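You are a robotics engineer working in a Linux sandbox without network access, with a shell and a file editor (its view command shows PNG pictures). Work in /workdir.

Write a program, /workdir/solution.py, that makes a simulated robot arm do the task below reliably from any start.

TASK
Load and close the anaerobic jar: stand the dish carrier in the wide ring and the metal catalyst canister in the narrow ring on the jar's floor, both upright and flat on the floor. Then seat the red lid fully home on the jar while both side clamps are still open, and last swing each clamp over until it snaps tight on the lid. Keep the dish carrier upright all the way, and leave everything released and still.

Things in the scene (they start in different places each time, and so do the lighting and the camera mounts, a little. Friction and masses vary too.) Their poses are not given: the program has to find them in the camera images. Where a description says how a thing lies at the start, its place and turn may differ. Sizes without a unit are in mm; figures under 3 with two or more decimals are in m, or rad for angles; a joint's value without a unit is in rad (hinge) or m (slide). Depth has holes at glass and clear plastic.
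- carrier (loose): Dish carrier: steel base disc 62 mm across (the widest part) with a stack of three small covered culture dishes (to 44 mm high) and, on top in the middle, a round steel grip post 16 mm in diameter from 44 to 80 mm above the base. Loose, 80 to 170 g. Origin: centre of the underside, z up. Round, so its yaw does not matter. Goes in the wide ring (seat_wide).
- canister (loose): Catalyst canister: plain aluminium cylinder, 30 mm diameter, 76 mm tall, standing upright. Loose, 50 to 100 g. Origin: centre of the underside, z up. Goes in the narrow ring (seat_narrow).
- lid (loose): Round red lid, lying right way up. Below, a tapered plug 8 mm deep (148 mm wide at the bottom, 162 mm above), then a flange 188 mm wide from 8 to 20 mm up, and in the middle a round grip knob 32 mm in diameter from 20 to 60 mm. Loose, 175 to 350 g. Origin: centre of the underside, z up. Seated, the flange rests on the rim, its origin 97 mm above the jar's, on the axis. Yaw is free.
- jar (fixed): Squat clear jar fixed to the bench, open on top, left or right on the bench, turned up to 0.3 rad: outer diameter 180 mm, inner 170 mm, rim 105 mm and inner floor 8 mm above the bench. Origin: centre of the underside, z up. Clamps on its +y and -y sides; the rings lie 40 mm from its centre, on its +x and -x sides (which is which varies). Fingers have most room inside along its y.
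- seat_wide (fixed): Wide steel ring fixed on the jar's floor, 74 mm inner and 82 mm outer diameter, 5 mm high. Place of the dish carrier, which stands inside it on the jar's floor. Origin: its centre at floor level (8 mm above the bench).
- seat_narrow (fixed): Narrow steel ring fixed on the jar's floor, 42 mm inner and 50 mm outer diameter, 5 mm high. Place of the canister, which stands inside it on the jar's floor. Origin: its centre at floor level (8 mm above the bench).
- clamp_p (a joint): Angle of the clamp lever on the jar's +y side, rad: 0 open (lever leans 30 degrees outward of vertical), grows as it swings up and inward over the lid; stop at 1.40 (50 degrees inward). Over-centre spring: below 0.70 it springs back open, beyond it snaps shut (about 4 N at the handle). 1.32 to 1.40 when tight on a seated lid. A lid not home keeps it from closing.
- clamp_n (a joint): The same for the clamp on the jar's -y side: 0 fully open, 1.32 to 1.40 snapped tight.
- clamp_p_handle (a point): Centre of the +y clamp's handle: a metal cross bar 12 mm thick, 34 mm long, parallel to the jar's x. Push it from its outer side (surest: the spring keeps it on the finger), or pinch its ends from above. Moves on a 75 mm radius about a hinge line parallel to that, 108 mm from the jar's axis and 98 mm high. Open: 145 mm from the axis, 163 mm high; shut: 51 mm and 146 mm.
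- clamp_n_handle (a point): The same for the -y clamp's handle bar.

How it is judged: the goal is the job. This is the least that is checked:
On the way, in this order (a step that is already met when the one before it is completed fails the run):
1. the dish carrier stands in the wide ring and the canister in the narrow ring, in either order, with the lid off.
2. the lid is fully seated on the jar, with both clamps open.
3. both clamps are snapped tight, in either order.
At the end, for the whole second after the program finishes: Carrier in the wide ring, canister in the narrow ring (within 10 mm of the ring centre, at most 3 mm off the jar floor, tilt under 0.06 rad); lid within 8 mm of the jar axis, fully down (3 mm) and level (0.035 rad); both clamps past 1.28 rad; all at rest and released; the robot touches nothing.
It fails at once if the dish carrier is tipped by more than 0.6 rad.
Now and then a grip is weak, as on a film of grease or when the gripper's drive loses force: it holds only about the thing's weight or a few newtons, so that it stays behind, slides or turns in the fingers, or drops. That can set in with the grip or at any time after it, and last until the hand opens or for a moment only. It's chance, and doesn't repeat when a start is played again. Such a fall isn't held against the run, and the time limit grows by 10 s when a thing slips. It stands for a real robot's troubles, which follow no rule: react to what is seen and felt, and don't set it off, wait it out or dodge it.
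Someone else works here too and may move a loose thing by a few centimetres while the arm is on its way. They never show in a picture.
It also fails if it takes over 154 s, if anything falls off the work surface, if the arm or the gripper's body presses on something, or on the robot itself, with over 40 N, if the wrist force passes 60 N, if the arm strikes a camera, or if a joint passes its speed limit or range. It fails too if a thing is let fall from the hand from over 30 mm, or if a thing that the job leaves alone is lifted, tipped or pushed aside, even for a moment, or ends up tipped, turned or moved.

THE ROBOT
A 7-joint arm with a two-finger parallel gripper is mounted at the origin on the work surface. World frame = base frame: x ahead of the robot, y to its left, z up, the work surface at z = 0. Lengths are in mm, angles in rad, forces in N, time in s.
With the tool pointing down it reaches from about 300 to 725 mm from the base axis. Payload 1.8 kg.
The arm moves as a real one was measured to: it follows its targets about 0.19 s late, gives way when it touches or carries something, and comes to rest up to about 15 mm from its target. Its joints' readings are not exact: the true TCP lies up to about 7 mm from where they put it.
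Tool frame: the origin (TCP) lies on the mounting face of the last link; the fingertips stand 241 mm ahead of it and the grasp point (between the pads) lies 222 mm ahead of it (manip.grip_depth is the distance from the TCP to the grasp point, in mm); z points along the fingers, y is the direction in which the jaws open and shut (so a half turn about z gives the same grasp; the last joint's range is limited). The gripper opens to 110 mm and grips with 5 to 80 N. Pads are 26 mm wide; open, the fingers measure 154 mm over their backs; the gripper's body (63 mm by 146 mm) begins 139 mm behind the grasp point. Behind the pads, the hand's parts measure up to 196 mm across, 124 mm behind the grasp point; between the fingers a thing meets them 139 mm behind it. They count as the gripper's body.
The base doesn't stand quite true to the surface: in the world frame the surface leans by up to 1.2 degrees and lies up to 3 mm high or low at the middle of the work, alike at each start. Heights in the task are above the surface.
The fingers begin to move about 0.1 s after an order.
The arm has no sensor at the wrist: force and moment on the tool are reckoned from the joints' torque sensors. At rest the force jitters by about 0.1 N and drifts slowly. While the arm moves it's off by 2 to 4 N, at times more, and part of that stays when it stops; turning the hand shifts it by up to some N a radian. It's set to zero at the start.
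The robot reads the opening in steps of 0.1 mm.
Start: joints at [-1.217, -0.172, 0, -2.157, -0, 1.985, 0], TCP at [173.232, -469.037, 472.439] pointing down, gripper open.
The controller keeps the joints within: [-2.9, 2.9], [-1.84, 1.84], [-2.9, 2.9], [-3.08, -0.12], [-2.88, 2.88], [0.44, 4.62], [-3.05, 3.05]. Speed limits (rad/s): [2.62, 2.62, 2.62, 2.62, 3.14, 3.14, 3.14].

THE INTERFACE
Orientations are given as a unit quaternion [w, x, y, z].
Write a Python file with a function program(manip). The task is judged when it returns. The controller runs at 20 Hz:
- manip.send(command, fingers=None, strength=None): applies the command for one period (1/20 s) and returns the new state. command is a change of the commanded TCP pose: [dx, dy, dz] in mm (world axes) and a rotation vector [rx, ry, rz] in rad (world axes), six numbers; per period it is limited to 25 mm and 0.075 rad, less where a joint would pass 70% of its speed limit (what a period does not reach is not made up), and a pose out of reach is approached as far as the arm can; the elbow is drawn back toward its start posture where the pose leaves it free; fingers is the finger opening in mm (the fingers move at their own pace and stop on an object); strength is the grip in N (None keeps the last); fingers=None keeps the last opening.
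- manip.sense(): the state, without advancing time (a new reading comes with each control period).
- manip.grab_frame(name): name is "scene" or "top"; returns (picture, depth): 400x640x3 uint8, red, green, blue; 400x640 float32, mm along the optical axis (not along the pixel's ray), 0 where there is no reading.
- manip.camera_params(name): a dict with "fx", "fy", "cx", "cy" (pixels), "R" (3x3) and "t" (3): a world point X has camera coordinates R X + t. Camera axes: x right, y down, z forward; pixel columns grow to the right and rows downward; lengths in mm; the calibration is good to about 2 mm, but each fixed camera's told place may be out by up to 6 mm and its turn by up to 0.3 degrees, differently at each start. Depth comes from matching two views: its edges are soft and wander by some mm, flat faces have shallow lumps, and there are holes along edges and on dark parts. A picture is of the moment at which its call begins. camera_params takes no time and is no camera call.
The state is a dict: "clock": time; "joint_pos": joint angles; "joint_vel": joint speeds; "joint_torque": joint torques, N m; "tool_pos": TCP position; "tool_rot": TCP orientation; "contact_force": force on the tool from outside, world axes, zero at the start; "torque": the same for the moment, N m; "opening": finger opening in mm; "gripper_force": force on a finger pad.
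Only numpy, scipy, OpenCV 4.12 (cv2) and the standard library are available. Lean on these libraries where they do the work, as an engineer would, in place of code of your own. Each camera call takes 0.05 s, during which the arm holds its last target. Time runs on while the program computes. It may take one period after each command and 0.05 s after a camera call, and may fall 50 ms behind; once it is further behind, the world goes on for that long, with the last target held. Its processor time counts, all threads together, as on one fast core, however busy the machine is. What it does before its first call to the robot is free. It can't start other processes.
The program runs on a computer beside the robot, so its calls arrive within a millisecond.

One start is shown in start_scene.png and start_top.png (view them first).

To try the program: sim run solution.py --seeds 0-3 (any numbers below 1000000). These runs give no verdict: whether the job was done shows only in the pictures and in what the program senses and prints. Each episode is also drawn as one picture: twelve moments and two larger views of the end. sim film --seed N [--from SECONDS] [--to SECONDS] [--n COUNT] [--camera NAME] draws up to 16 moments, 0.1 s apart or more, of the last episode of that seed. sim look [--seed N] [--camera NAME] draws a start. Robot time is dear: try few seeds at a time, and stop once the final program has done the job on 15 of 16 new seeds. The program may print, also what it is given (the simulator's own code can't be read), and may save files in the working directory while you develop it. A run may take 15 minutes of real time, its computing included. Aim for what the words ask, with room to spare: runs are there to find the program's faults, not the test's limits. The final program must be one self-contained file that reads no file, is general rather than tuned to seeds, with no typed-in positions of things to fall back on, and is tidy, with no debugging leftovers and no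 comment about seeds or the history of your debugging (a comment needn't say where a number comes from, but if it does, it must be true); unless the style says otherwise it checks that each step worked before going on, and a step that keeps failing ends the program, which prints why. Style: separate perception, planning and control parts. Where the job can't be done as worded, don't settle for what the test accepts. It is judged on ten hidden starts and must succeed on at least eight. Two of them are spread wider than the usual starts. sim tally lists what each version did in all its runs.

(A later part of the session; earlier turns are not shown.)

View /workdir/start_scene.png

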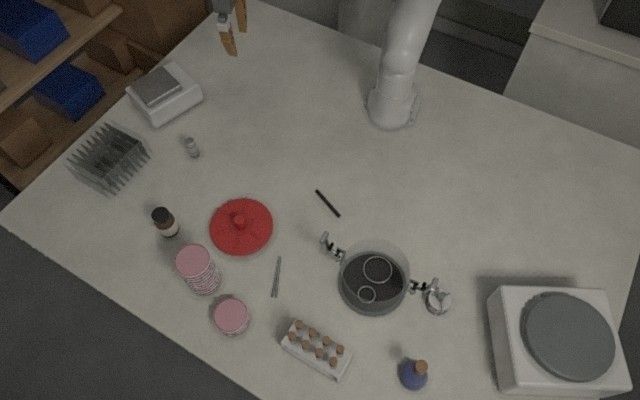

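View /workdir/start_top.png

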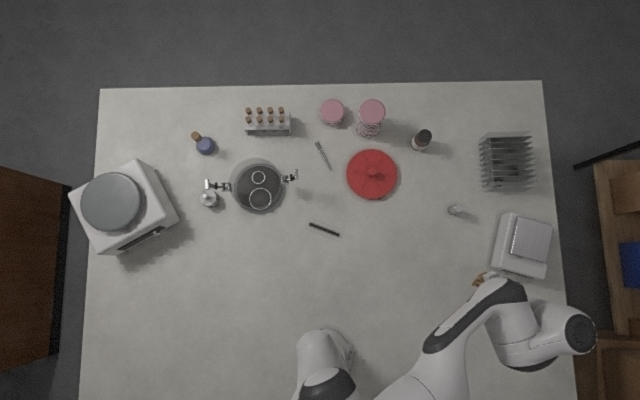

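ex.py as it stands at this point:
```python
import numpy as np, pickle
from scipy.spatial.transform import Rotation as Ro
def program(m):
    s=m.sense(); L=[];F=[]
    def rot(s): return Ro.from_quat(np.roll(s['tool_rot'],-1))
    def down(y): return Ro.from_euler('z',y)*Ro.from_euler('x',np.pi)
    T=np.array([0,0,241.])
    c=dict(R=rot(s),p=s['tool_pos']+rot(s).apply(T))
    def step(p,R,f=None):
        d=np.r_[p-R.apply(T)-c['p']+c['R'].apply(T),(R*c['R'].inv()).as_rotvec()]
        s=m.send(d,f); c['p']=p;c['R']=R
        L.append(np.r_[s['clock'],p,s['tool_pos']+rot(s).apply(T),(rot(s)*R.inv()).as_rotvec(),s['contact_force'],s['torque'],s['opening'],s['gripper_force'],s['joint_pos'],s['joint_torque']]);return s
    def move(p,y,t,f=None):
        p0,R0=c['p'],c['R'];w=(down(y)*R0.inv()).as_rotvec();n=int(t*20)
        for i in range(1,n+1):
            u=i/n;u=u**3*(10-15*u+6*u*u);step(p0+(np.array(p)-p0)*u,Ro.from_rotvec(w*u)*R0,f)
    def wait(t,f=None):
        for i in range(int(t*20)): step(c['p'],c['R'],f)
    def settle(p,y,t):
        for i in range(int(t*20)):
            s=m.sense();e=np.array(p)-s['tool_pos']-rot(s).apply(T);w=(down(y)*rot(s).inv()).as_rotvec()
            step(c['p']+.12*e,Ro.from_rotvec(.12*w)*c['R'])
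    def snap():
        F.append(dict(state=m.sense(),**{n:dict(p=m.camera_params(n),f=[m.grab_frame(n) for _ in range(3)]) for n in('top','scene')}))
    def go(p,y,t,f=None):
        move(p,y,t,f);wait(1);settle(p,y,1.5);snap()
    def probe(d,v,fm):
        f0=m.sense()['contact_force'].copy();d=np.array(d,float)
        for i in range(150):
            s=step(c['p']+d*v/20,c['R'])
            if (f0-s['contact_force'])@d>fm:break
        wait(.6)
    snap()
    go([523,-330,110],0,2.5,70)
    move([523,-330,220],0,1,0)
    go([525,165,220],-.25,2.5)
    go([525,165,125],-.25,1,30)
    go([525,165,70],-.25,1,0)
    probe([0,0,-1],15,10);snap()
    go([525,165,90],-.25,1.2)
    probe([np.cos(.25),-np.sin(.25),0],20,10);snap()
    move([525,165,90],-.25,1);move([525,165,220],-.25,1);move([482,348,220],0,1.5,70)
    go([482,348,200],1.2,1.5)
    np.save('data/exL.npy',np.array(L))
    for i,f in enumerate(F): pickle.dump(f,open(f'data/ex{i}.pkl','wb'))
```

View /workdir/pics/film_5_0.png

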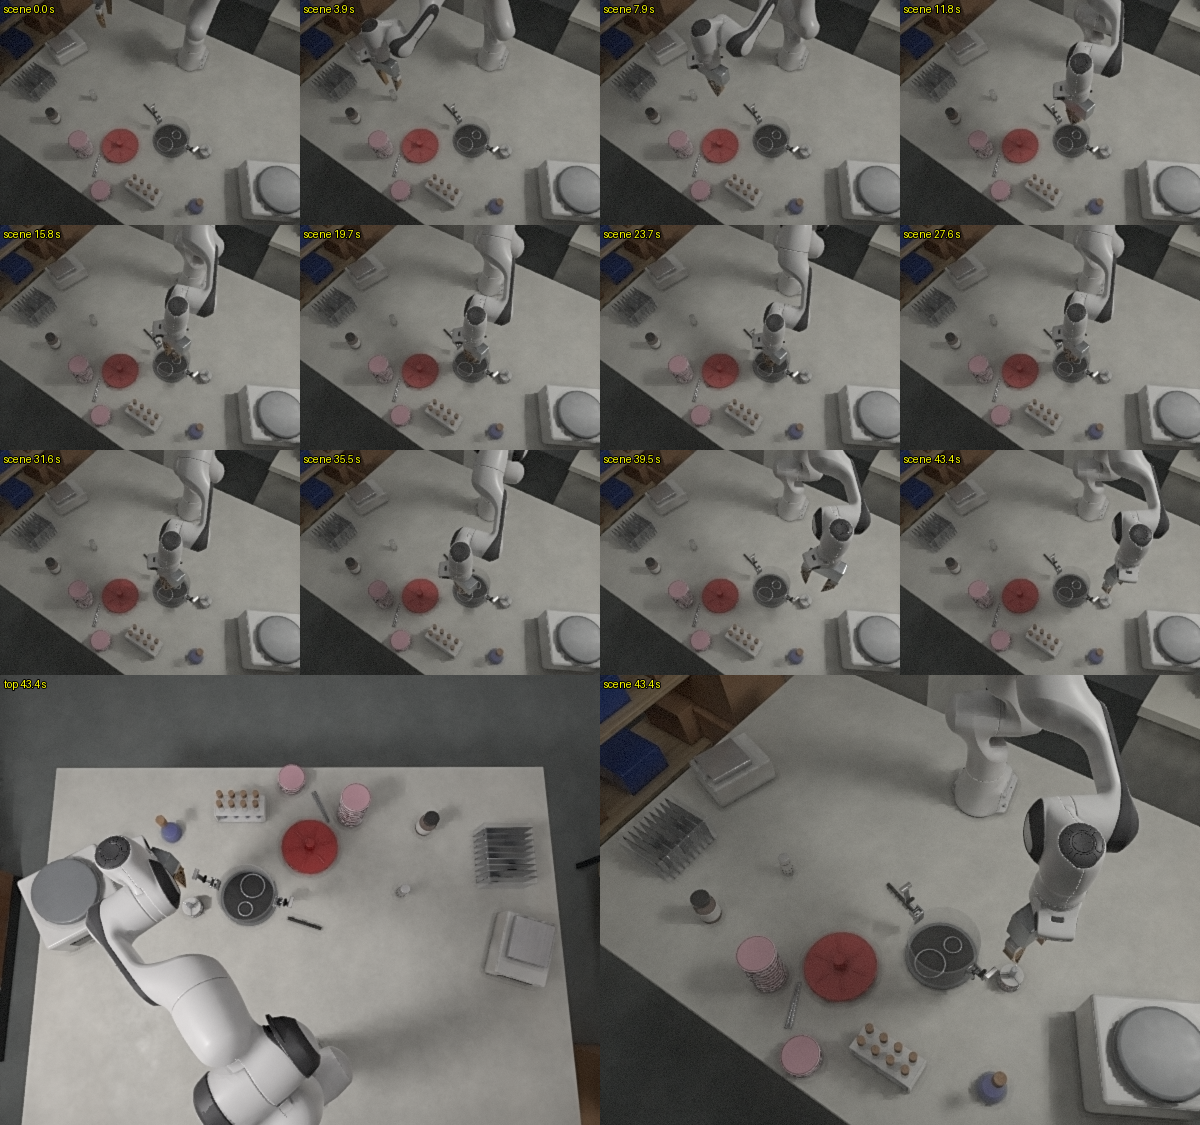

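```bash
cd /workdir; cat > c.py <<'E'
import numpy as np,pickle,cv2
from scipy.spatial.transform import Rotation as Ro
def proj(X,p):
    c=X@p['R'].T+p['t']; return np.stack([c[...,0]/c[...,2]*p['fx']+p['cx'],c[...,1]/c[...,2]*p['fy']+p['cy']],-1)
def cloud(d,p):
    v,u=np.mgrid[:400,:640]
    X=np.stack([(u-p['cx'])/p['fx']*d,(v-p['cy'])/p['fy']*d,d],-1)
    return (X-p['t'])@p['R']
rows=[];pts=[]
for i in (1,2,3,8):
    f=pickle.load(open(f'data/ex{i}.pkl','rb'));s=f['state'];R=Ro.from_quat(np.roll(s['tool_rot'],-1));row=[]
    pl=np.zeros((640,1000,3),np.uint8)+255
    for n in('scene','top'):
        p=f[n]['p'];im0=np.mean([a[0] for a in f[n]['f']],0)[...,::-1];d=f[n]['f'][0][1];P=cloud(d,p)
        u,v=proj(s['tool_pos']+R.apply([0,0,190]),p).astype(int)
        im=cv2.resize(np.clip(im0[v-45:v+45,u-45:u+45]*1.5,0,255).astype(np.uint8),None,fx=5,fy=5,interpolation=cv2.INTER_CUBIC)
        for sg in(-1,1):
            q=(proj(s['tool_pos']+R.apply([0,sg*s['opening']/2,241]),p)-[u-45,v-45]+.5)*5
            cv2.circle(im,tuple(q.astype(int)),2,(0,255,0),-1)
        h=cv2.applyColorMap(np.clip(P[...,2]*.7+20,0,255).astype(np.uint8),cv2.COLORMAP_TURBO);h[d==0]=0
        row+=[im,cv2.resize(h[v-45:v+45,u-45:u+45],None,fx=5,fy=5,interpolation=0)]
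        Q=R.inv().apply(P[d>0]-s['tool_pos']);C=im0[d>0]*1.5
        for q,c in zip(Q,C):
            if abs(q[0])<120 and abs(q[1])<120 and -50<q[2]<260:
                for k in(0,1): cv2.circle(pl,(int(250+500*k+2*q[k]),int(100+2*q[2])),2,c.tolist(),-1)
    rows.append(np.hstack(row));pts.append(pl)
cv2.imwrite('pics/a.png',np.vstack(rows));cv2.imwrite('pics/b.png',np.vstack([np.hstack(pts[:2]),np.hstack(pts[2:])]))
a=pickle.load(open('data/ex0.pkl','rb'));b=pickle.load(open('data/ex8.pkl','rb'))
da=np.mean([x[1] for x in a['top']['f']],0)[150:260,380:450];db=np.mean([x[1] for x in b['top']['f']],0)[150:260,380:450]
e=(da-db);e[abs(e)>20]=0;print(e.std(),cv2.blur(e,(5,5)).std())
E
python3 c.py
```

View /workdir/pics/a.png

View /workdir/pics/b.png

```text
2.5683439 1.1172155
```

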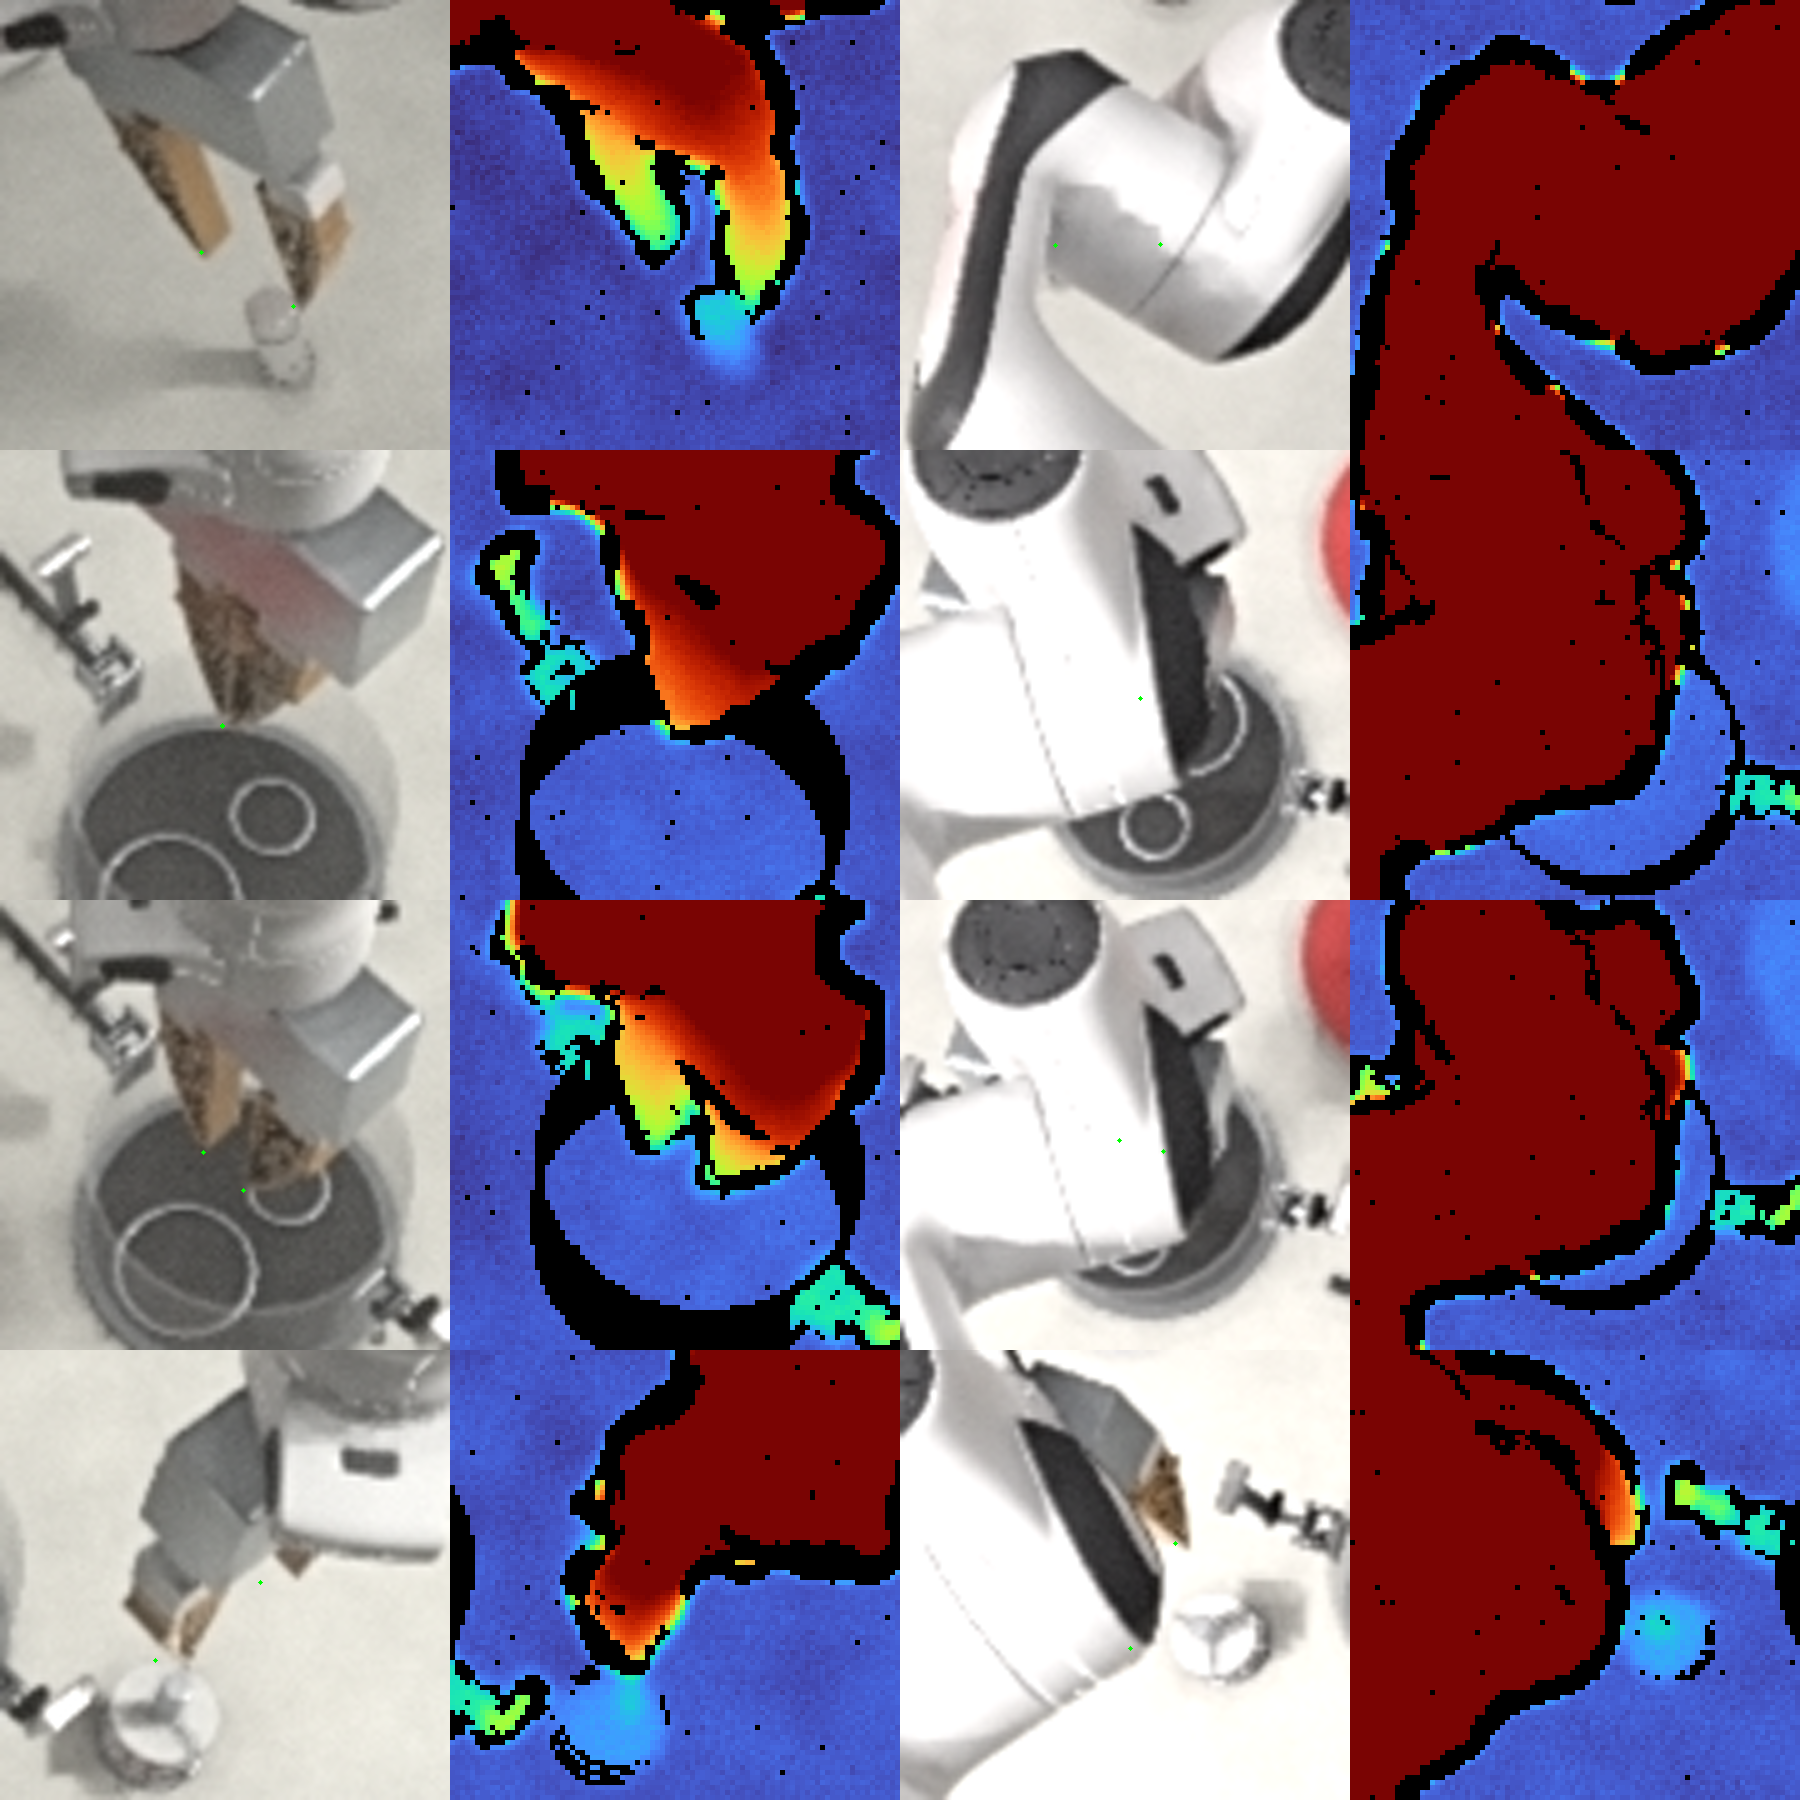

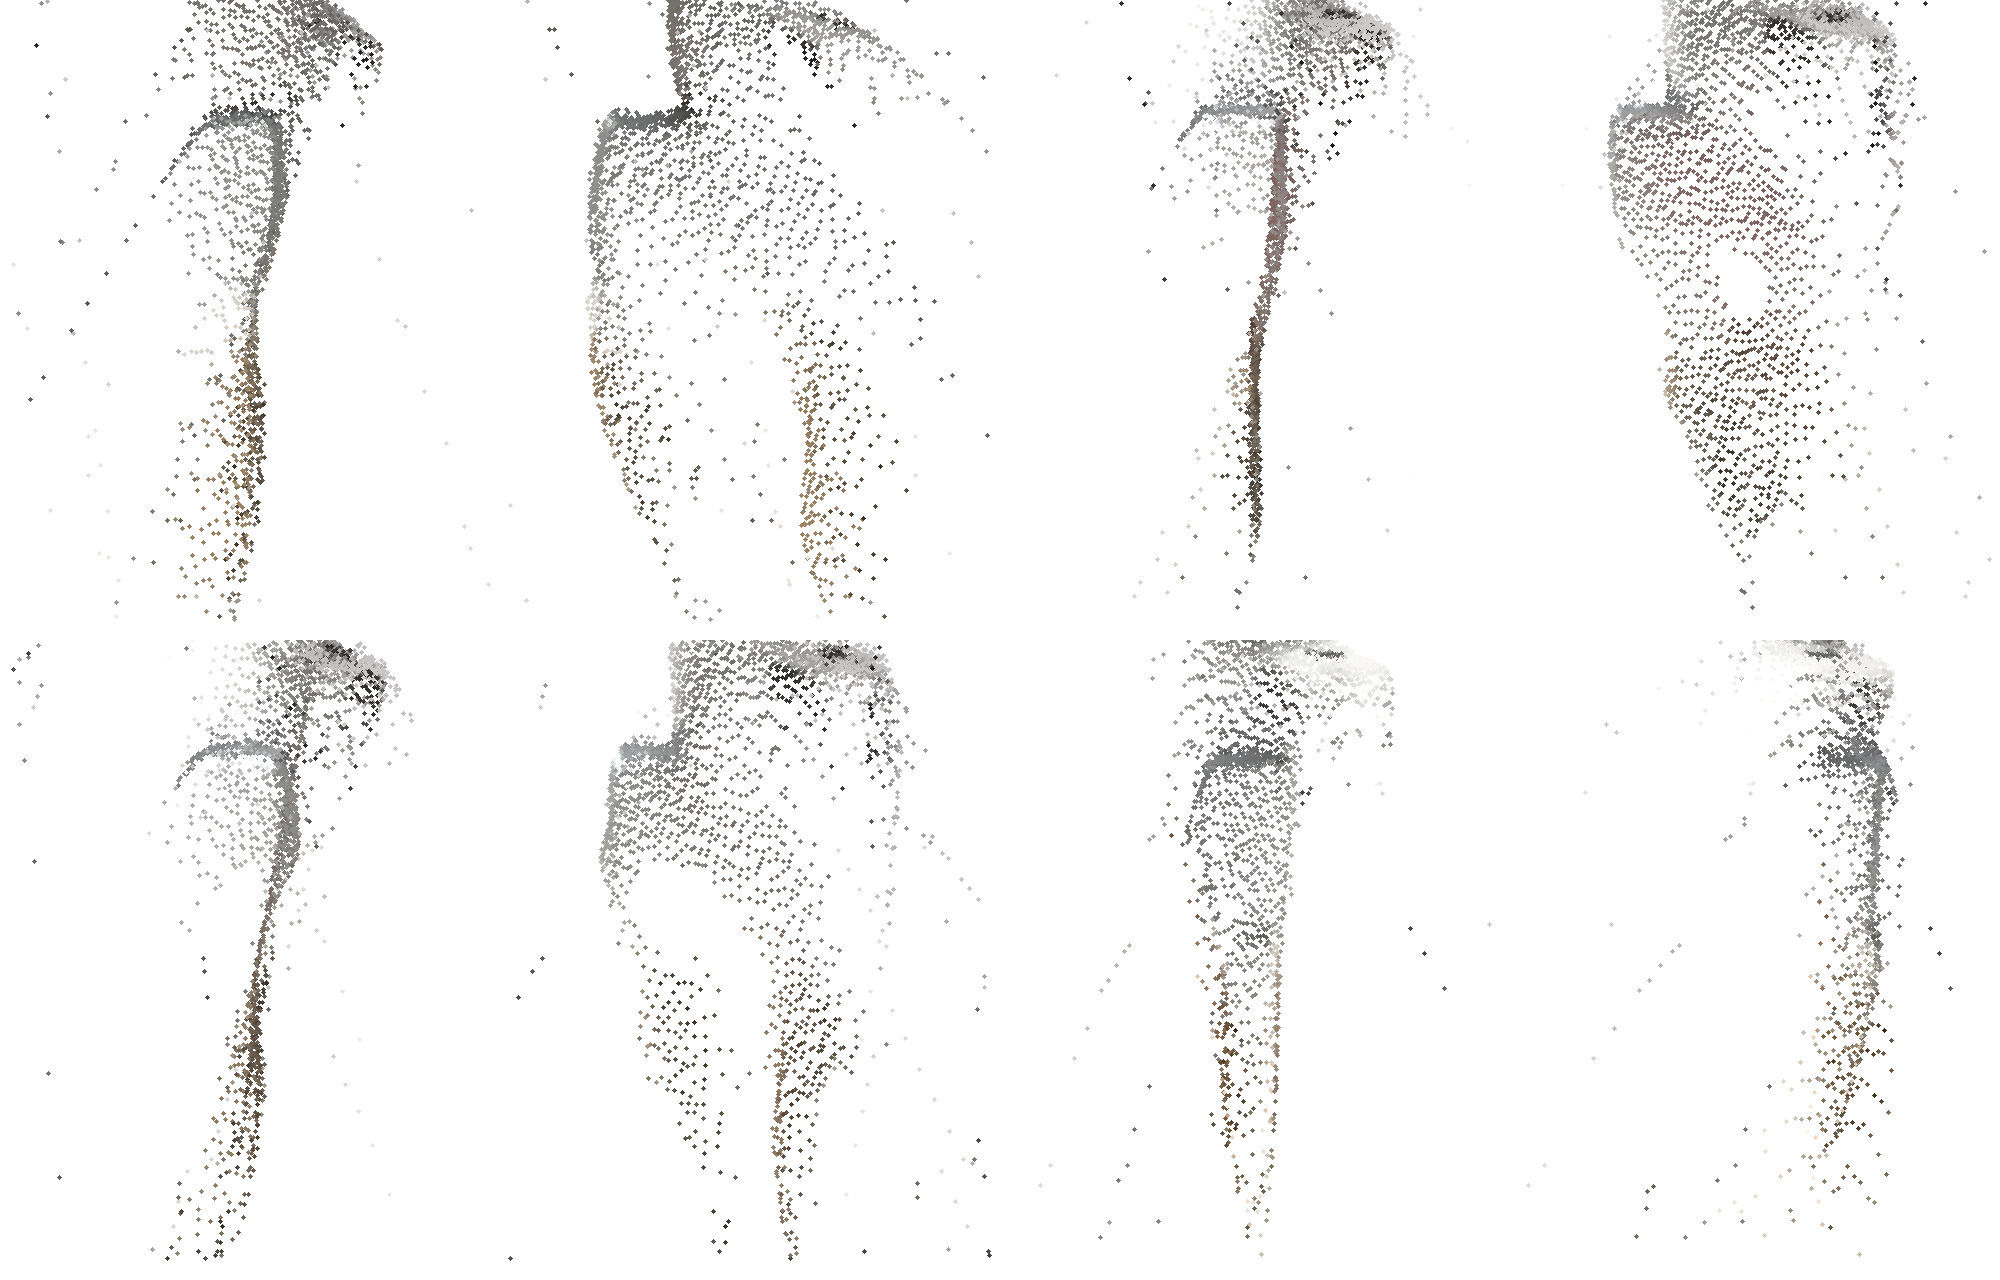

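```bash
cd /workdir; mkdir -p src; cat > src/1_head.py <<'E'
"""Load and close the anaerobic jar.

The cameras find the jar and the loose things.  Neither they nor the joint
readings are exact enough for the rings, so the arm first feels the jar's floor
and wall to tie its own readings to what the cameras saw.  Each thing is then
centred between the fingers, carried over, and set down by feel; the height at
which it lands tells whether it is seated.

Parts: perception (View, Eyes), planning (Planner), control (Arm), and the
sequence of steps with their checks (Job).  Unless said otherwise, lengths are
in mm in the bench frame: the robot's frame levelled so that the bench is z = 0.
"""
from collections import deque
from dataclasses import dataclass

import cv2
import numpy as np
from scipy import ndimage, optimize
from scipy.spatial.transform import Rotation

PERIOD = 0.05
UP = np.array([0.0, 0.0, 1.0])

JAR_FLOOR, JAR_RIM, JAR_INNER, JAR_OUTER = 8.0, 105.0, 85.0, 90.0
RING_OFFSET, RING_HEIGHT = 40.0, 5.0
WIDE_RING, NARROW_RING = 39.0, 23.0          # mean radii
LID_RADIUS, LID_FLANGE, LID_SEATED = 94.0, 20.0, 97.0
HINGE_RADIUS, HINGE_HEIGHT, LEVER = 108.0, 98.0, 75.0
HANDLE_RADIUS, HANDLE_HALF_LENGTH = 6.0, 17.0
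CLAMP_LEAN, CLAMP_TIGHT, CLAMP_STOP = np.pi / 6, 1.30, 1.40

FINGER_LENGTH, PAD_HALF_WIDTH = 241.0, 13.0
REACH = (280.0, 780.0)


@dataclass(frozen=True)
class Thing:
    """A loose thing and the way to hold it; heights are above its underside."""
    name: str
    shape: tuple        # stacked cylinders: (radius, bottom, top); the last is gripped
    grip_height: float  # of the fingertips
    strength: float
    opening: float      # of the fingers as they go down around it
    feel_height: float  # of a level face that the fingertips can touch ...
    feel_opening: float  # ... at this opening

    @property
    def radius(self):
        return max(part[0] for part in self.shape)

    @property
    def height(self):
        return self.shape[-1][2]

    @property
    def grip_width(self):
        return 2 * self.shape[-1][0]


CARRIER = Thing("carrier", ((31, 0, 44), (8, 44, 80)), 48, 50, 46, 44, 46)
CANISTER = Thing("canister", ((15, 0, 76),), 34, 40, 60, 76, 8)
LID = Thing("lid", ((94, 8, 20), (16, 20, 60)), 24, 60, 64, 20, 64)


class StepFailed(Exception):
    """A step did not work; it may be tried again."""


class JobFailed(Exception):
    """The job cannot go on."""


def unit(v):
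    return np.asarray(v, float) / np.linalg.norm(v)


def heading(yaw):
    return np.array([np.cos(yaw), np.sin(yaw), 0.0])


def at_height(point, z):
    return np.array([point[0], point[1], z], float)


def flat_distance(a, b):
    return np.linalg.norm(np.asarray(a)[..., :2] - np.asarray(b)[..., :2], axis=-1)


@dataclass
class Pose:
    """Centre of a thing's underside and the direction of its axis."""
    origin: np.ndarray
    axis: np.ndarray

    @property
    def tilt(self):
        return float(np.arccos(np.clip(self.axis[2], -1, 1)))

    def above(self, height):
        return self.origin + height * self.axis


@dataclass
class Jar:
    centre: np.ndarray
    yaw: float
    wide_side: int  # +1 if the wide ring is on the jar's +x side, else -1

    def point(self, x, y, z):
        return self.centre + x * heading(self.yaw) + y * heading(self.yaw + np.pi / 2) + z * UP

    def seat(self, thing):
        """Where the thing's origin belongs."""
        if thing is LID:
            return self.point(0, 0, LID_SEATED)
        side = self.wide_side if thing is CARRIER else -self.wide_side
        return self.point(side * RING_OFFSET, 0, JAR_FLOOR)

    def lever_point(self, side, angle, length=LEVER):
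        """A point on a clamp's lever; by default the handle's centre."""
        lean = angle - CLAMP_LEAN
        return self.point(0, side * (HINGE_RADIUS - length * np.sin(lean)),
                          HINGE_HEIGHT + length * np.cos(lean))

    def surrounds(self, point):
        return flat_distance(point, self.centre) < JAR_INNER


E
cat > src/2_perc.py <<'E'
# ----------------------------------------------------------------- perception

def fit_plane(points, tolerances):
    """Coefficients of z = a x + b y + c, leaving out ever closer outliers."""
    design = np.c_[points[:, :2], np.ones(len(points))]
    keep = np.ones(len(points), bool)
    for tolerance in tolerances:
        plane = np.linalg.lstsq(design[keep], points[keep, 2], rcond=None)[0]
        keep = np.abs(design @ plane - points[:, 2]) < tolerance
    return plane


def plane_normal(plane):
    return unit([-plane[0], -plane[1], 1.0])


def tilt_to(axis):
    """The shortest rotation that takes the vertical to the axis."""
    return Rotation.align_vectors([axis], [UP])[0]


def circle(radius, count=48):
    angles = np.linspace(0, 2 * np.pi, count, endpoint=False)
    return radius * np.c_[np.cos(angles), np.sin(angles), np.zeros(count)]


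def within_reach(points):
    distance = np.hypot(points[..., 0], points[..., 1])
    return (distance > REACH[0]) & (distance < REACH[1]) & (points[..., 0] > 0)


class Camera:
    """A pinhole camera whose told pose can be corrected."""

    def __init__(self, manip, name):
        told = manip.camera_params(name)
        self.manip, self.name = manip, name
        self.focal = np.array([told["fx"], told["fy"]])
        self.middle = np.array([told["cx"], told["cy"]])
        self.axes = np.array(told["R"], float)
        self.position = -self.axes.T @ told["t"]
        self.rays = None
        self.correct(np.eye(3), np.zeros(3))

    def correct(self, turn, shift):
        self.axes = self.axes @ turn.T
        self.position = turn @ self.position + shift
        pixels = np.dstack(np.meshgrid(np.arange(640), np.arange(400)))
        self.rays = np.dstack([(pixels - self.middle) / self.focal, np.ones((400, 640))]) @ self.axes

    def project(self, points):
        local = (points - self.position) @ self.axes.T
        return local[..., :2] / local[..., 2:] * self.focal + self.middle

    def view(self, frames):
        pictures, depths = zip(*(self.manip.grab_frame(self.name) for _ in range(frames)))
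        readings = np.count_nonzero(depths, axis=0)
        depth = np.sum(depths, axis=0) / np.maximum(readings, 1)
        return View(self, np.mean(pictures, axis=0, dtype=np.float32), depth)


class View:
    """One camera's picture, with a 3-D point for each pixel that has depth."""

    def __init__(self, camera, colour, depth):
        self.camera, self.colour, self.depth = camera, colour, depth
        self.valid = depth > 0
        self.points = camera.position + camera.rays * depth[..., None]
        self.height = np.where(self.valid, self.points[..., 2], 0).astype(np.float32)
        self.red = colour[..., 0] > 1.7 * np.maximum(colour[..., 1], colour[..., 2]) + 5

    def near_higher(self, height, pixels):
        """Mask of all that stands above the height, grown by some pixels."""
        kernel = np.ones((2 * pixels + 1,) * 2, np.uint8)
        return cv2.dilate((self.height > height).astype(np.uint8), kernel) > 0

    def bench_plane(self):
        low = self.valid & (np.abs(self.height) < 35) & within_reach(self.points)
        return fit_plane(self.points[low][::3], (12, 8, 5, 5, 5))

    def find_jar(self, around, span):
        """The jar, from its two bright rings on the dark floor; None if not seen."""
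        grey = self.colour.mean(axis=2)
        ground = cv2.morphologyEx(grey, cv2.MORPH_OPEN, np.ones((4, 4), np.uint8))
        bench = np.median(grey[self.valid & (np.abs(self.height) < 5)])
        lines = cv2.morphologyEx(grey, cv2.MORPH_TOPHAT, np.ones((5, 5), np.uint8)) / bench
        lines = np.minimum(lines, 0.4) * ((ground < 0.75 * bench) & (np.abs(self.height) < 30))
        lines = cv2.GaussianBlur(lines.astype(np.float32), (0, 0), 0.6)

        cell = 2.0
        steps = np.arange(-span, span, cell)
        grid = np.stack(np.broadcast_arrays(around[0] + steps[:, None], around[1] + steps,
                                            JAR_FLOOR + RING_HEIGHT), axis=-1)
        plan = cv2.remap(lines, self.camera.project(grid).astype(np.float32), None, cv2.INTER_LINEAR)
        spread = cell * np.hypot(*np.mgrid[-26:27, -26:27])

        def ring_response(radius):
            on, beside = np.abs(spread - radius) < 2.5, np.abs(np.abs(spread - radius) - 9) < 2
            return cv2.filter2D(plan, -1, on / on.sum() - beside / beside.sum())

        wide_response = ring_response(WIDE_RING)
        wide = grid.reshape(-1, 3)[wide_response.argmax()]
        narrow_response = ring_response(NARROW_RING)
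        narrow_response[np.abs(flat_distance(grid, wide) - 2 * RING_OFFSET) > 5] = 0
        narrow = grid.reshape(-1, 3)[narrow_response.argmax()]
        if min(wide_response.max(), narrow_response.max()) < 0.025:
            return None
        side = 1 if wide[0] > narrow[0] else -1

        def as_jar(x):
            return Jar(at_height(x, 0), x[2] / RING_OFFSET, side)

        def darkness(x):
            jar = as_jar(x)
            rings = np.r_[jar.seat(CARRIER) + circle(WIDE_RING, 80), jar.seat(CANISTER) + circle(NARROW_RING)]
            pixels = self.camera.project(rings + (RING_HEIGHT - 1) * UP)
            return -ndimage.map_coordinates(lines, pixels.T[::-1], order=1).mean()

        along = side * (wide - narrow)
        start = at_height((wide + narrow) / 2, RING_OFFSET * np.arctan2(along[1], along[0]))
        simplex = start + 1.5 * np.r_[np.zeros((1, 3)), np.eye(3)]
        best = optimize.minimize(darkness, start, method="Nelder-Mead",
                                 options={"initial_simplex": simplex, "xatol": 0.02})
        return as_jar(best.x)

    def find_lid(self):
        """The lid's pose from its red face and outline, and the share of the outline seen."""
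        labels, count = ndimage.label(self.red & (np.abs(self.height - 100) < 130))
        if count == 0:
            return None, 0.0
        mask = labels == 1 + np.bincount(labels.ravel())[1:].argmax()
        face = self.points[ndimage.binary_erosion(mask, iterations=4) & self.valid]
        if len(face) < 200:
            return None, 0.0
        plane = fit_plane(face, (20, 10, 6, 5, 5))
        axis, middle = plane_normal(plane), face.mean(axis=0)
        middle[2] = plane @ at_height(middle, 1)
        if axis[2] > np.cos(0.1) and middle[2] < LID_FLANGE + 6:
            axis, middle[2] = UP, LID_FLANGE

        # The outline is drawn by the flange's upper and lower edges: take the level between.
        edge_level = LID_FLANGE - 6
        middle = middle - 6 * axis
        contours = cv2.findContours(mask.astype(np.uint8), cv2.RETR_EXTERNAL, cv2.CHAIN_APPROX_NONE)[0]
        columns, rows = max(contours, key=len)[:, 0].T
        unhidden = ~self.near_higher(face[:, 2].max() + 30, 4)[rows, columns]
        rays = self.camera.rays[rows[unhidden], columns[unhidden]]
        if len(rays) < 30:
            return None, 0.0
        offset = self.camera.position - middle
        turn = tilt_to(axis)
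        outline = turn.inv().apply(offset - rays * (offset @ axis / (rays @ axis))[:, None])
        fit = optimize.least_squares(lambda x: flat_distance(outline, x) - (LID_RADIUS - 2),
                                     np.zeros(2), loss="cauchy", f_scale=2.0)
        spokes = outline[np.abs(fit.fun) < 4, :2] - fit.x
        sectors = np.histogram(np.arctan2(spokes[:, 1], spokes[:, 0]), 36, (-np.pi, np.pi))[0]
        return Pose(middle + turn.apply(at_height(fit.x, -edge_level)), axis), np.mean(sectors > 0)

    def summits(self, low, high):
        """Local high points between two heights, other than on the lid."""
        smooth = cv2.GaussianBlur(cv2.morphologyEx(self.height, cv2.MORPH_CLOSE, np.ones((3, 3))), (0, 0), 1.0)
        peak = (smooth == cv2.dilate(smooth, np.ones((7, 7)))) & (smooth > low) & (smooth < high)
        return self.points[peak & self.valid & ~self.red & within_reach(self.points)]


class Patch:
    """The part of a view around a point, for comparing with a thing's shape."""
    HALF_SIZE, BLUR = 26, 1.8  # pixels

    def __init__(self, view, point, floor, ceiling):
        column, row = np.clip(view.camera.project(point).astype(int), 0, (639, 399))
        window = np.s_[max(row - self.HALF_SIZE, 0):row + self.HALF_SIZE,
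                       max(column - self.HALF_SIZE, 0):column + self.HALF_SIZE]
        self.eye, self.rays = view.camera.position, view.camera.rays[window]
        self.height, self.floor = view.height[window], floor
        hidden = ndimage.binary_dilation(self.height > ceiling, iterations=4)
        self.usable = view.valid[window] & ~hidden

    def render(self, thing, pose):
        """The heights that the camera would read with the thing in this pose."""
        eye = self.eye - pose.origin
        eye_along, along = eye @ pose.axis, self.rays @ pose.axis + 1e-9
        a = np.sum(self.rays ** 2, axis=2) - along ** 2 + 1e-9
        b = self.rays @ eye - along * eye_along
        heights = np.full(along.shape, float(self.floor))
        for radius, bottom, top in thing.shape:
            root = np.sqrt(np.maximum(b ** 2 - a * (eye @ eye - eye_along ** 2 - radius ** 2), 0))
            ends = (bottom - eye_along) / along, (top - eye_along) / along
            enter = np.maximum((-b - root) / a, np.minimum(*ends))
            leave = np.minimum((-b + root) / a, np.maximum(*ends))
            hit = np.where(enter < leave, self.eye[2] + enter * self.rays[..., 2], 0)
            heights = np.maximum(heights, hit)
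        return cv2.GaussianBlur(heights, (0, 0), self.BLUR)


def fit_shape(patches, thing, pose_of, start):
    """Fit pose_of(x) to the patches; returns the pose and the mean height error on and around it."""
    def cost(x):
        pose = pose_of(x)
        return sum(np.log1p(((p.render(thing, pose) - p.height)[p.usable] / 12) ** 2).sum() for p in patches)

    simplex = start + 5.0 * np.r_[np.zeros((1, len(start))), np.eye(len(start))]
    best = optimize.minimize(cost, start, method="Nelder-Mead", options={
        "initial_simplex": simplex, "xatol": 0.4, "fatol": 1.0, "maxfev": 25 * len(start)})
    return pose_of(best.x), shape_error(patches, thing, pose_of(best.x))


def shape_error(patches, thing, pose):
    errors, seen = [], 0.0
    for patch in patches:
        model = patch.render(thing, pose)
        body = model > patch.floor + 15
        seen += (body & patch.usable).sum() / max(body.sum(), 1)
        errors.append((model - patch.height)[ndimage.binary_dilation(body, iterations=3) & patch.usable])
    return np.abs(np.concatenate(errors)).mean() if seen > 0.35 else np.inf


class Eyes:
    """Both cameras, levelled on the bench and made to agree on the jar."""
    MAX_SHAPE_ERROR = 8.0

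    def __init__(self, manip):
        self.cameras = [Camera(manip, "top"), Camera(manip, "scene")]
        self.views, self.jar, self.lid = [], None, None

    def look(self, frames=2):
        self.views = [camera.view(frames) for camera in self.cameras]

    def calibrate(self):
        """Find bench and jar; returns the bench's plane in the robot's frame."""
        self.look(4)
        planes = [view.bench_plane() for view in self.views]
        for camera, plane in zip(self.cameras, planes):
            level = tilt_to(plane_normal(plane)).inv()
            camera.correct(level.as_matrix(), level.apply(-plane[2] * UP))
        self.views = [View(v.camera, v.colour, v.depth) for v in self.views]

        first = self.views[0].find_jar((np.mean(REACH), 0), 450)
        second = first and self.views[1].find_jar(first.centre, 120)
        if not second or flat_distance(first.centre, second.centre) > 35:
            raise StepFailed("the cameras do not agree on the jar's rings")
        self.jar = Jar((first.centre + second.centre) / 2, (first.yaw + second.yaw) / 2, first.wide_side)
        for camera, jar in zip(self.cameras, (first, second)):
            camera.correct(np.eye(3), self.jar.centre - jar.centre)
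        self.views = [View(v.camera, v.colour, v.depth) for v in self.views]
        return np.mean(planes, axis=0)

    def support(self, point):
        """Height of what a thing at this place would rest on."""
        if self.jar.surrounds(point):
            return JAR_FLOOR
        if self.lid and flat_distance(point, self.lid.origin) < LID_RADIUS:
            return LID_FLANGE
        return 0.0

    def find(self, thing, near=None, radius=90.0):
        """Pose of a thing that is right way up in the latest views, or None."""
        if thing is LID:
            pose, seen = max((view.find_lid() for view in self.views), key=lambda found: found[1])
            if seen < 0.3:
                return None
            self.lid = pose
            return pose
        guesses = []
        for view in self.views:
            for summit in view.summits(thing.height - 26, thing.height + 30):
                if near is not None and flat_distance(summit, near) > radius:
                    continue
                pose = Pose(at_height(summit, self.support(summit)), UP)
                floor = pose.origin[2]
                patches = [Patch(v, pose.above(40), floor, floor + thing.height + 12) for v in self.views]
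                guesses.append((shape_error(patches, thing, pose), pose.origin, patches))
        guesses.sort(key=lambda guess: guess[0])
        fits = [fit_shape(patches, thing, lambda x, z=origin[2]: Pose(at_height(x, z), UP), origin[:2])
                for error, origin, patches in guesses[:3] if error < 2.5 * self.MAX_SHAPE_ERROR]
        pose, error = min(fits, key=lambda fit: fit[1], default=(None, np.inf))
        dbg("find", thing.name, [(g[1].round(), round(g[0], 1)) for g in guesses[:5]], [(f[0].origin.round(1), round(f[1], 1)) for f in fits])
        return pose if error < self.MAX_SHAPE_ERROR else None

    def clutter(self):
        """Points on everything that stands on the bench; the arm must be raised."""
        clouds = [v.points[v.valid & (v.height > 12) & ~v.near_higher(215, 6)] for v in self.views]
        cloud = np.concatenate(clouds)
        cloud = cloud[(cloud[:, 0] > 200) & (np.hypot(cloud[:, 0], cloud[:, 1]) < REACH[1] + 150)]
        return 4.0 * np.unique(np.round(cloud / 4.0), axis=0)


E
cat > t.py <<'E'
import pickle,time,numpy as np
np.set_printoptions(precision=2,suppress=True,linewidth=200,legacy='1.25')
dbg=print
exec(open('src/1_head.py').read()+open('src/2_perc.py').read())
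class M:
    def __init__(s,f): s.load(f)
    def load(s,f): s.o=pickle.load(open(f,'rb'));s.i=0
    def camera_params(s,n): return s.o[n]['p']
    def grab_frame(s,n): s.i+=1; f=s.o[n]['f']; return f[s.i%len(f)]
for k in (1,2,3,0):
    m=M(f'data/s{k}.pkl');e=Eyes(m);t=time.process_time();print(k,e.calibrate()*[1000,1000,1],e.jar,time.process_time()-t)
    for v in e.views: print(v.find_jar(e.jar.centre,120),v.find_lid())
    for th in(LID,CARRIER,CANISTER):
        t=time.process_time();print(e.find(th),time.process_time()-t)
    V=e.views;dbg=lambda*a:0
    for v in V:
        e.views=[v];print(' single',[e.find(th).origin for th in (CARRIER,CANISTER)])
    dbg=print;e.views=V;c=e.clutter();print(len(c),c[:,2].max())
for i in (1,3,8):
    m.load(f'data/ex{i}.pkl');t=time.process_time();e.look();print(time.process_time()-t)
    for th in(LID,CARRIER,CANISTER): print(e.find(th))
L=np.load('data/exL.npy');L=L[:200]
X=[];Y=[]
for a in range(3):
    u=np.diff(L[:,1+a]);y=np.diff(L[:,4+a])
    for i in range(10,len(u)): X.append(u[i-9:i+1][::-1]);Y.append(y[i])
print(optimize.nnls(np.array(X),np.array(Y)))
E
OMP_NUM_THREADS=1 python3 t.py; python3 -c "import scipy;print(scipy.__version__)"
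```

```text
1 [ 12.04  12.8  -13.43] Jar(centre=array([590.39, -62.7 ,   0.  ]), yaw=0.268914215336453, wide_side=-1) 0.14734561700000004
Jar(centre=array([590.41, -62.72,   0.  ]), yaw=0.2698156275523317, wide_side=-1) (Pose(origin=array([512.66, 254.65,   0.  ]), axis=array([0., 0., 1.])), 0.9722222222222222)
Jar(centre=array([590.41, -62.66,   0.  ]), yaw=0.2666983393300987, wide_side=-1) (Pose(origin=array([511.72, 255.45,   0.  ]), axis=array([0., 0., 1.])), 0.9722222222222222)
Pose(origin=array([512.66, 254.65,   0.  ]), axis=array([0., 0., 1.])) 0.014203045000000025
find carrier [(array([ 485., -294.,    0.]), 5.2), (array([ 485., -300.,    0.]), 5.6), (array([472., 389.,   0.]), 15.9), (array([466., 379.,   0.]), 17.9), (array([573.,  33.,   0.]), 18.9)] [(array([ 482.9, -298.1,    0. ]), 3.8), (array([ 483. , -297.4,    0. ]), 3.9), (array([467.2, 390.2,   0. ]), 14.8)]
Pose(origin=array([ 482.87, -298.07,    0.  ]), axis=array([0., 0., 1.])) 0.05263326099999999
find canister [(array([472., 389.,   0.]), 7.3), (array([ 485., -294.,    0.]), 14.2), (array([ 485., -300.,    0.]), 15.2), (array([466., 379.,   0.]), 17.9), (array([573.,  33.,   0.]), 18.1)] [(array([468.6, 390.3,   0. ]), 5.4), (array([ 487.2, -291.5,    0. ]), 13.8), (array([ 486.2, -291.4,    0. ]), 14.0)]
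Pose(origin=array([468.59, 390.25,   0.  ]), axis=array([0., 0., 1.])) 0.040540957000000044
 single [array([ 481.87, -299.06,    0.  ]), array([466.89, 385.12,   0.  ])]
 single [array([ 483.71, -295.69,    0.  ]), array([468.66, 391.13,   0.  ])]
27760 168.0
2 [ 14.13  11.53 -10.95] Jar(centre=array([556.61, 192.17,   0.  ]), yaw=-0.24341521119878978, wide_side=-1) 0.14874917200000004
Jar(centre=array([556.62, 192.17,   0.  ]), yaw=-0.2410240754166164, wide_side=-1) (Pose(origin=array([598.3 , -49.28,   0.  ]), axis=array([0., 0., 1.])), 0.8611111111111112)
Jar(centre=array([556.6 , 192.17,   0.  ]), yaw=-0.2462609309497271, wide_side=-1) (Pose(origin=array([600.83, -51.9 ,   0.  ]), axis=array([0., 0., 1.])), 1.0)
Pose(origin=array([600.83, -51.9 ,   0.  ]), axis=array([0., 0., 1.])) 0.014592245999999864
find carrier [(array([ 505., -408.,    0.]), 5.3), (array([ 507., -410.,    0.]), 5.5), (array([581., 435.,   0.]), 16.3), (array([573., 426.,   0.]), 16.5), (array([591., 284.,   0.]), 19.7)] [(array([ 506.9, -406.7,    0. ]), 4.6), (array([ 506.6, -406.9,    0. ]), 4.6), (array([577.7, 433. ,   0. ]), 15.6)]
Pose(origin=array([ 506.86, -406.73,    0.  ]), axis=array([0., 0., 1.])) 0.058931727999999906
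find canister [(array([581., 435.,   0.]), 10.9), (array([ 505., -408.,    0.]), 13.1), (array([573., 426.,   0.]), 13.4), (array([ 507., -410.,    0.]), 13.6), (array([542.,  96.,   0.]), 16.0)] [(array([576.4, 432.4,   0. ]), 7.3), (array([ 509.3, -402.2,    0. ]), 12.1), (array([577.7, 432.4,   0. ]), 7.4)]
Pose(origin=array([576.39, 432.44,   0.  ]), axis=array([0., 0., 1.])) 0.04577862300000013
 single [array([ 507.03, -406.63,    0.  ]), array([573.69, 425.93,   0.  ])]
 single [array([ 508.5 , -406.94,    0.  ]), array([576.81, 433.7 ,   0.  ])]
27581 168.0
3 [12.76  6.44 -6.12] Jar(centre=array([529.3 , -92.81,   0.  ]), yaw=0.05348769551286005, wide_side=1) 0.12089226899999983
Jar(centre=array([529.3 , -92.84,   0.  ]), yaw=0.05090165077737745, wide_side=1) (Pose(origin=array([604.5 , 141.29,   0.  ]), axis=array([0., 0., 1.])), 0.5)
Jar(centre=array([529.31, -92.8 ,   0.  ]), yaw=0.0555419743923391, wide_side=1) (Pose(origin=array([605.77, 152.41,   0.  ]), axis=array([0., 0., 1.])), 1.0)
Pose(origin=array([605.77, 152.41,   0.  ]), axis=array([0., 0., 1.])) 0.012655886000000116
find carrier [(array([512., 360.,   0.]), 4.9), (array([510., 363.,   0.]), 5.1), (array([ 680., -378.,    0.]), 14.0), (array([ 536., -364.,    0.]), 15.2), (array([532.,   3.,   0.]), 18.1)] [(array([508. , 360.5,   0. ]), 3.6), (array([507.8, 360.2,   0. ]), 3.6), (array([ 687.3, -394.9,    0. ]), 3.7)]
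Pose(origin=array([508.04, 360.51,   0.  ]), axis=array([0., 0., 1.])) 0.04857985600000014
find canister [(array([ 536., -364.,    0.]), 6.6), (array([ 680., -378.,    0.]), 8.6), (array([532.,   3.,   0.]), 12.1), (array([ 546., -357.,    0.]), 13.5), (array([510., 363.,   0.]), 14.4)] [(array([ 538.8, -365.6,    0. ]), 4.5), (array([ 683.4, -378.3,    0. ]), 8.6), (array([531.1,   0.6,   0. ]), 11.7)]
Pose(origin=array([ 538.8 , -365.63,    0.  ]), axis=array([0., 0., 1.])) 0.039977745999999925
 single [array([509.03, 360.58,   0.  ]), array([ 536.45, -365.51,    0.  ])]
 single [array([508.72, 360.11,   0.  ]), array([ 539.6 , -365.44,    0.  ])]
28073 168.0
0 [10.02 11.59 -1.34] Jar(centre=array([510.95, 171.79,   0.  ]), yaw=-0.29496361792628356, wide_side=1) 0.11238514899999985
Jar(centre=array([510.94, 171.8 ,   0.  ]), yaw=-0.29425726739483127, wide_side=1) (Pose(origin=array([679.92, -29.76,   0.  ]), axis=array([0., 0., 1.])), 1.0)
Jar(centre=array([510.96, 171.78,   0.  ]), yaw=-0.2958854677825508, wide_side=1) (Pose(origin=array([670.42, -28.6 ,   0.  ]), axis=array([0., 0., 1.])), 0.4722222222222222)
Pose(origin=array([679.92, -29.76,   0.  ]), axis=array([0., 0., 1.])) 0.018028930000000054
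find carrier [(array([479., 352.,   0.]), 5.3), (array([477., 347.,   0.]), 6.6), (array([ 524., -324.,    0.]), 16.9), (array([ 530., -323.,    0.]), 17.4), (array([484.,  65.,   0.]), 19.8)] [(array([478.8, 351.2,   0. ]), 5.0), (array([479.2, 351. ,   0. ]), 5.0), (array([ 523.9, -335.6,    0. ]), 15.0)]
Pose(origin=array([478.79, 351.16,   0.  ]), axis=array([0., 0., 1.])) 0.05604058500000009
find canister [(array([ 524., -324.,    0.]), 7.8), (array([ 530., -323.,    0.]), 9.3), (array([479., 352.,   0.]), 15.3), (array([477., 347.,   0.]), 15.7), (array([550., 261.,   0.]), 16.8)] [(array([ 526. , -328.1,    0. ]), 4.6), (array([ 526.1, -328.2,    0. ]), 4.6), (array([481.1, 350.8,   0. ]), 14.6)]
Pose(origin=array([ 526.01, -328.15,    0.  ]), axis=array([0., 0., 1.])) 0.04554819200000004
 single [array([477.05, 348.59,   0.  ]), array([ 524.78, -324.59,    0.  ])]
 single [array([480.86, 351.64,   0.  ]), array([ 524.42, -331.08,    0.  ])]
27803 168.0
0.010173442000000144
Pose(origin=array([679.63, -29.47,   0.  ]), axis=array([0., 0., 1.]))
find carrier [(array([477., 355.,   0.]), 7.1), (array([477., 346.,   0.]), 7.8), (array([483.,  68.,   0.]), 21.0), (array([548., 264.,   0.]), 21.4), (array([539., 278.,   0.]), 23.1)] [(array([478.8, 349.9,   0. ]), 5.6), (array([478.8, 349.9,   0. ]), 5.6)]
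Pose(origin=array([478.75, 349.89,   0.  ]), axis=array([0., 0., 1.]))
find canister [(array([477., 355.,   0.]), 16.0), (array([477., 346.,   0.]), 17.2), (array([548., 264.,   0.]), 17.8), (array([539., 278.,   0.]), 18.6), (array([483.,  68.,   0.]), 21.4)] [(array([482.1, 350.8,   0. ]), 14.7), (array([482. , 350.8,   0. ]), 14.7), (array([525.6, 266.8,   0. ]), 10.7)]
None
0.0097011010000001
Pose(origin=array([678.85, -29.28,   0.  ]), axis=array([0., 0., 1.]))
find carrier [(array([480., 355.,   0.]), 5.3), (array([ 524., -327.,    0.]), 16.5), (array([ 534., -328.,    0.]), 17.2), (array([480.,  66.,   0.]), 19.4), (array([483.,  65.,   0.]), 20.1)] [(array([479.5, 353.4,   0. ]), 4.8), (array([ 525.7, -334.6,    0. ]), 14.9), (array([ 524.6, -333.9,    0. ]), 15.0)]
Pose(origin=array([479.53, 353.41,   0.  ]), axis=array([0., 0., 1.]))
find canister [(array([ 524., -327.,    0.]), 8.8), (array([ 534., -328.,    0.]), 12.9), (array([480., 355.,   0.]), 14.2), (array([480.,  66.,   0.]), 20.2), (array([483.,  65.,   0.]), 20.7)] [(array([ 526.6, -329.1,    0. ]), 7.0), (array([ 526.8, -328.8,    0. ]), 7.1), (array([481.5, 354.1,   0. ]), 14.1)]
Pose(origin=array([ 526.59, -329.11,    0.  ]), axis=array([0., 0., 1.]))
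0.009709760999999872
Pose(origin=array([678.78, -28.92,   0.  ]), axis=array([0., 0., 1.]))
find carrier [(array([477., 347.,   0.]), 6.9), (array([ 524., -324.,    0.]), 17.1), (array([ 532., -326.,    0.]), 17.2), (array([546., 262.,   0.]), 19.9), (array([481.,  66.,   0.]), 20.9)] [(array([477.7, 350.9,   0. ]), 5.5), (array([ 523.9, -335.6,    0. ]), 14.9), (array([ 524. , -335.5,    0. ]), 14.9)]
Pose(origin=array([477.66, 350.89,   0.  ]), axis=array([0., 0., 1.]))
find canister [(array([ 524., -324.,    0.]), 8.9), (array([ 532., -326.,    0.]), 10.6), (array([477., 347.,   0.]), 16.3), (array([546., 262.,   0.]), 16.8), (array([543., 274.,   0.]), 19.5)] [(array([ 526.9, -328.4,    0. ]), 5.8), (array([ 526.9, -328.4,    0. ]), 5.8), (array([480.4, 350.2,   0. ]), 16.1)]
Pose(origin=array([ 526.86, -328.37,    0.  ]), axis=array([0., 0., 1.]))
(array([0.02, 0.  , 0.  , 0.  , 0.99, 0.  , 0.  , 0.  , 0.  , 0.  ]), 10.319471965850626)
1.16.1
```

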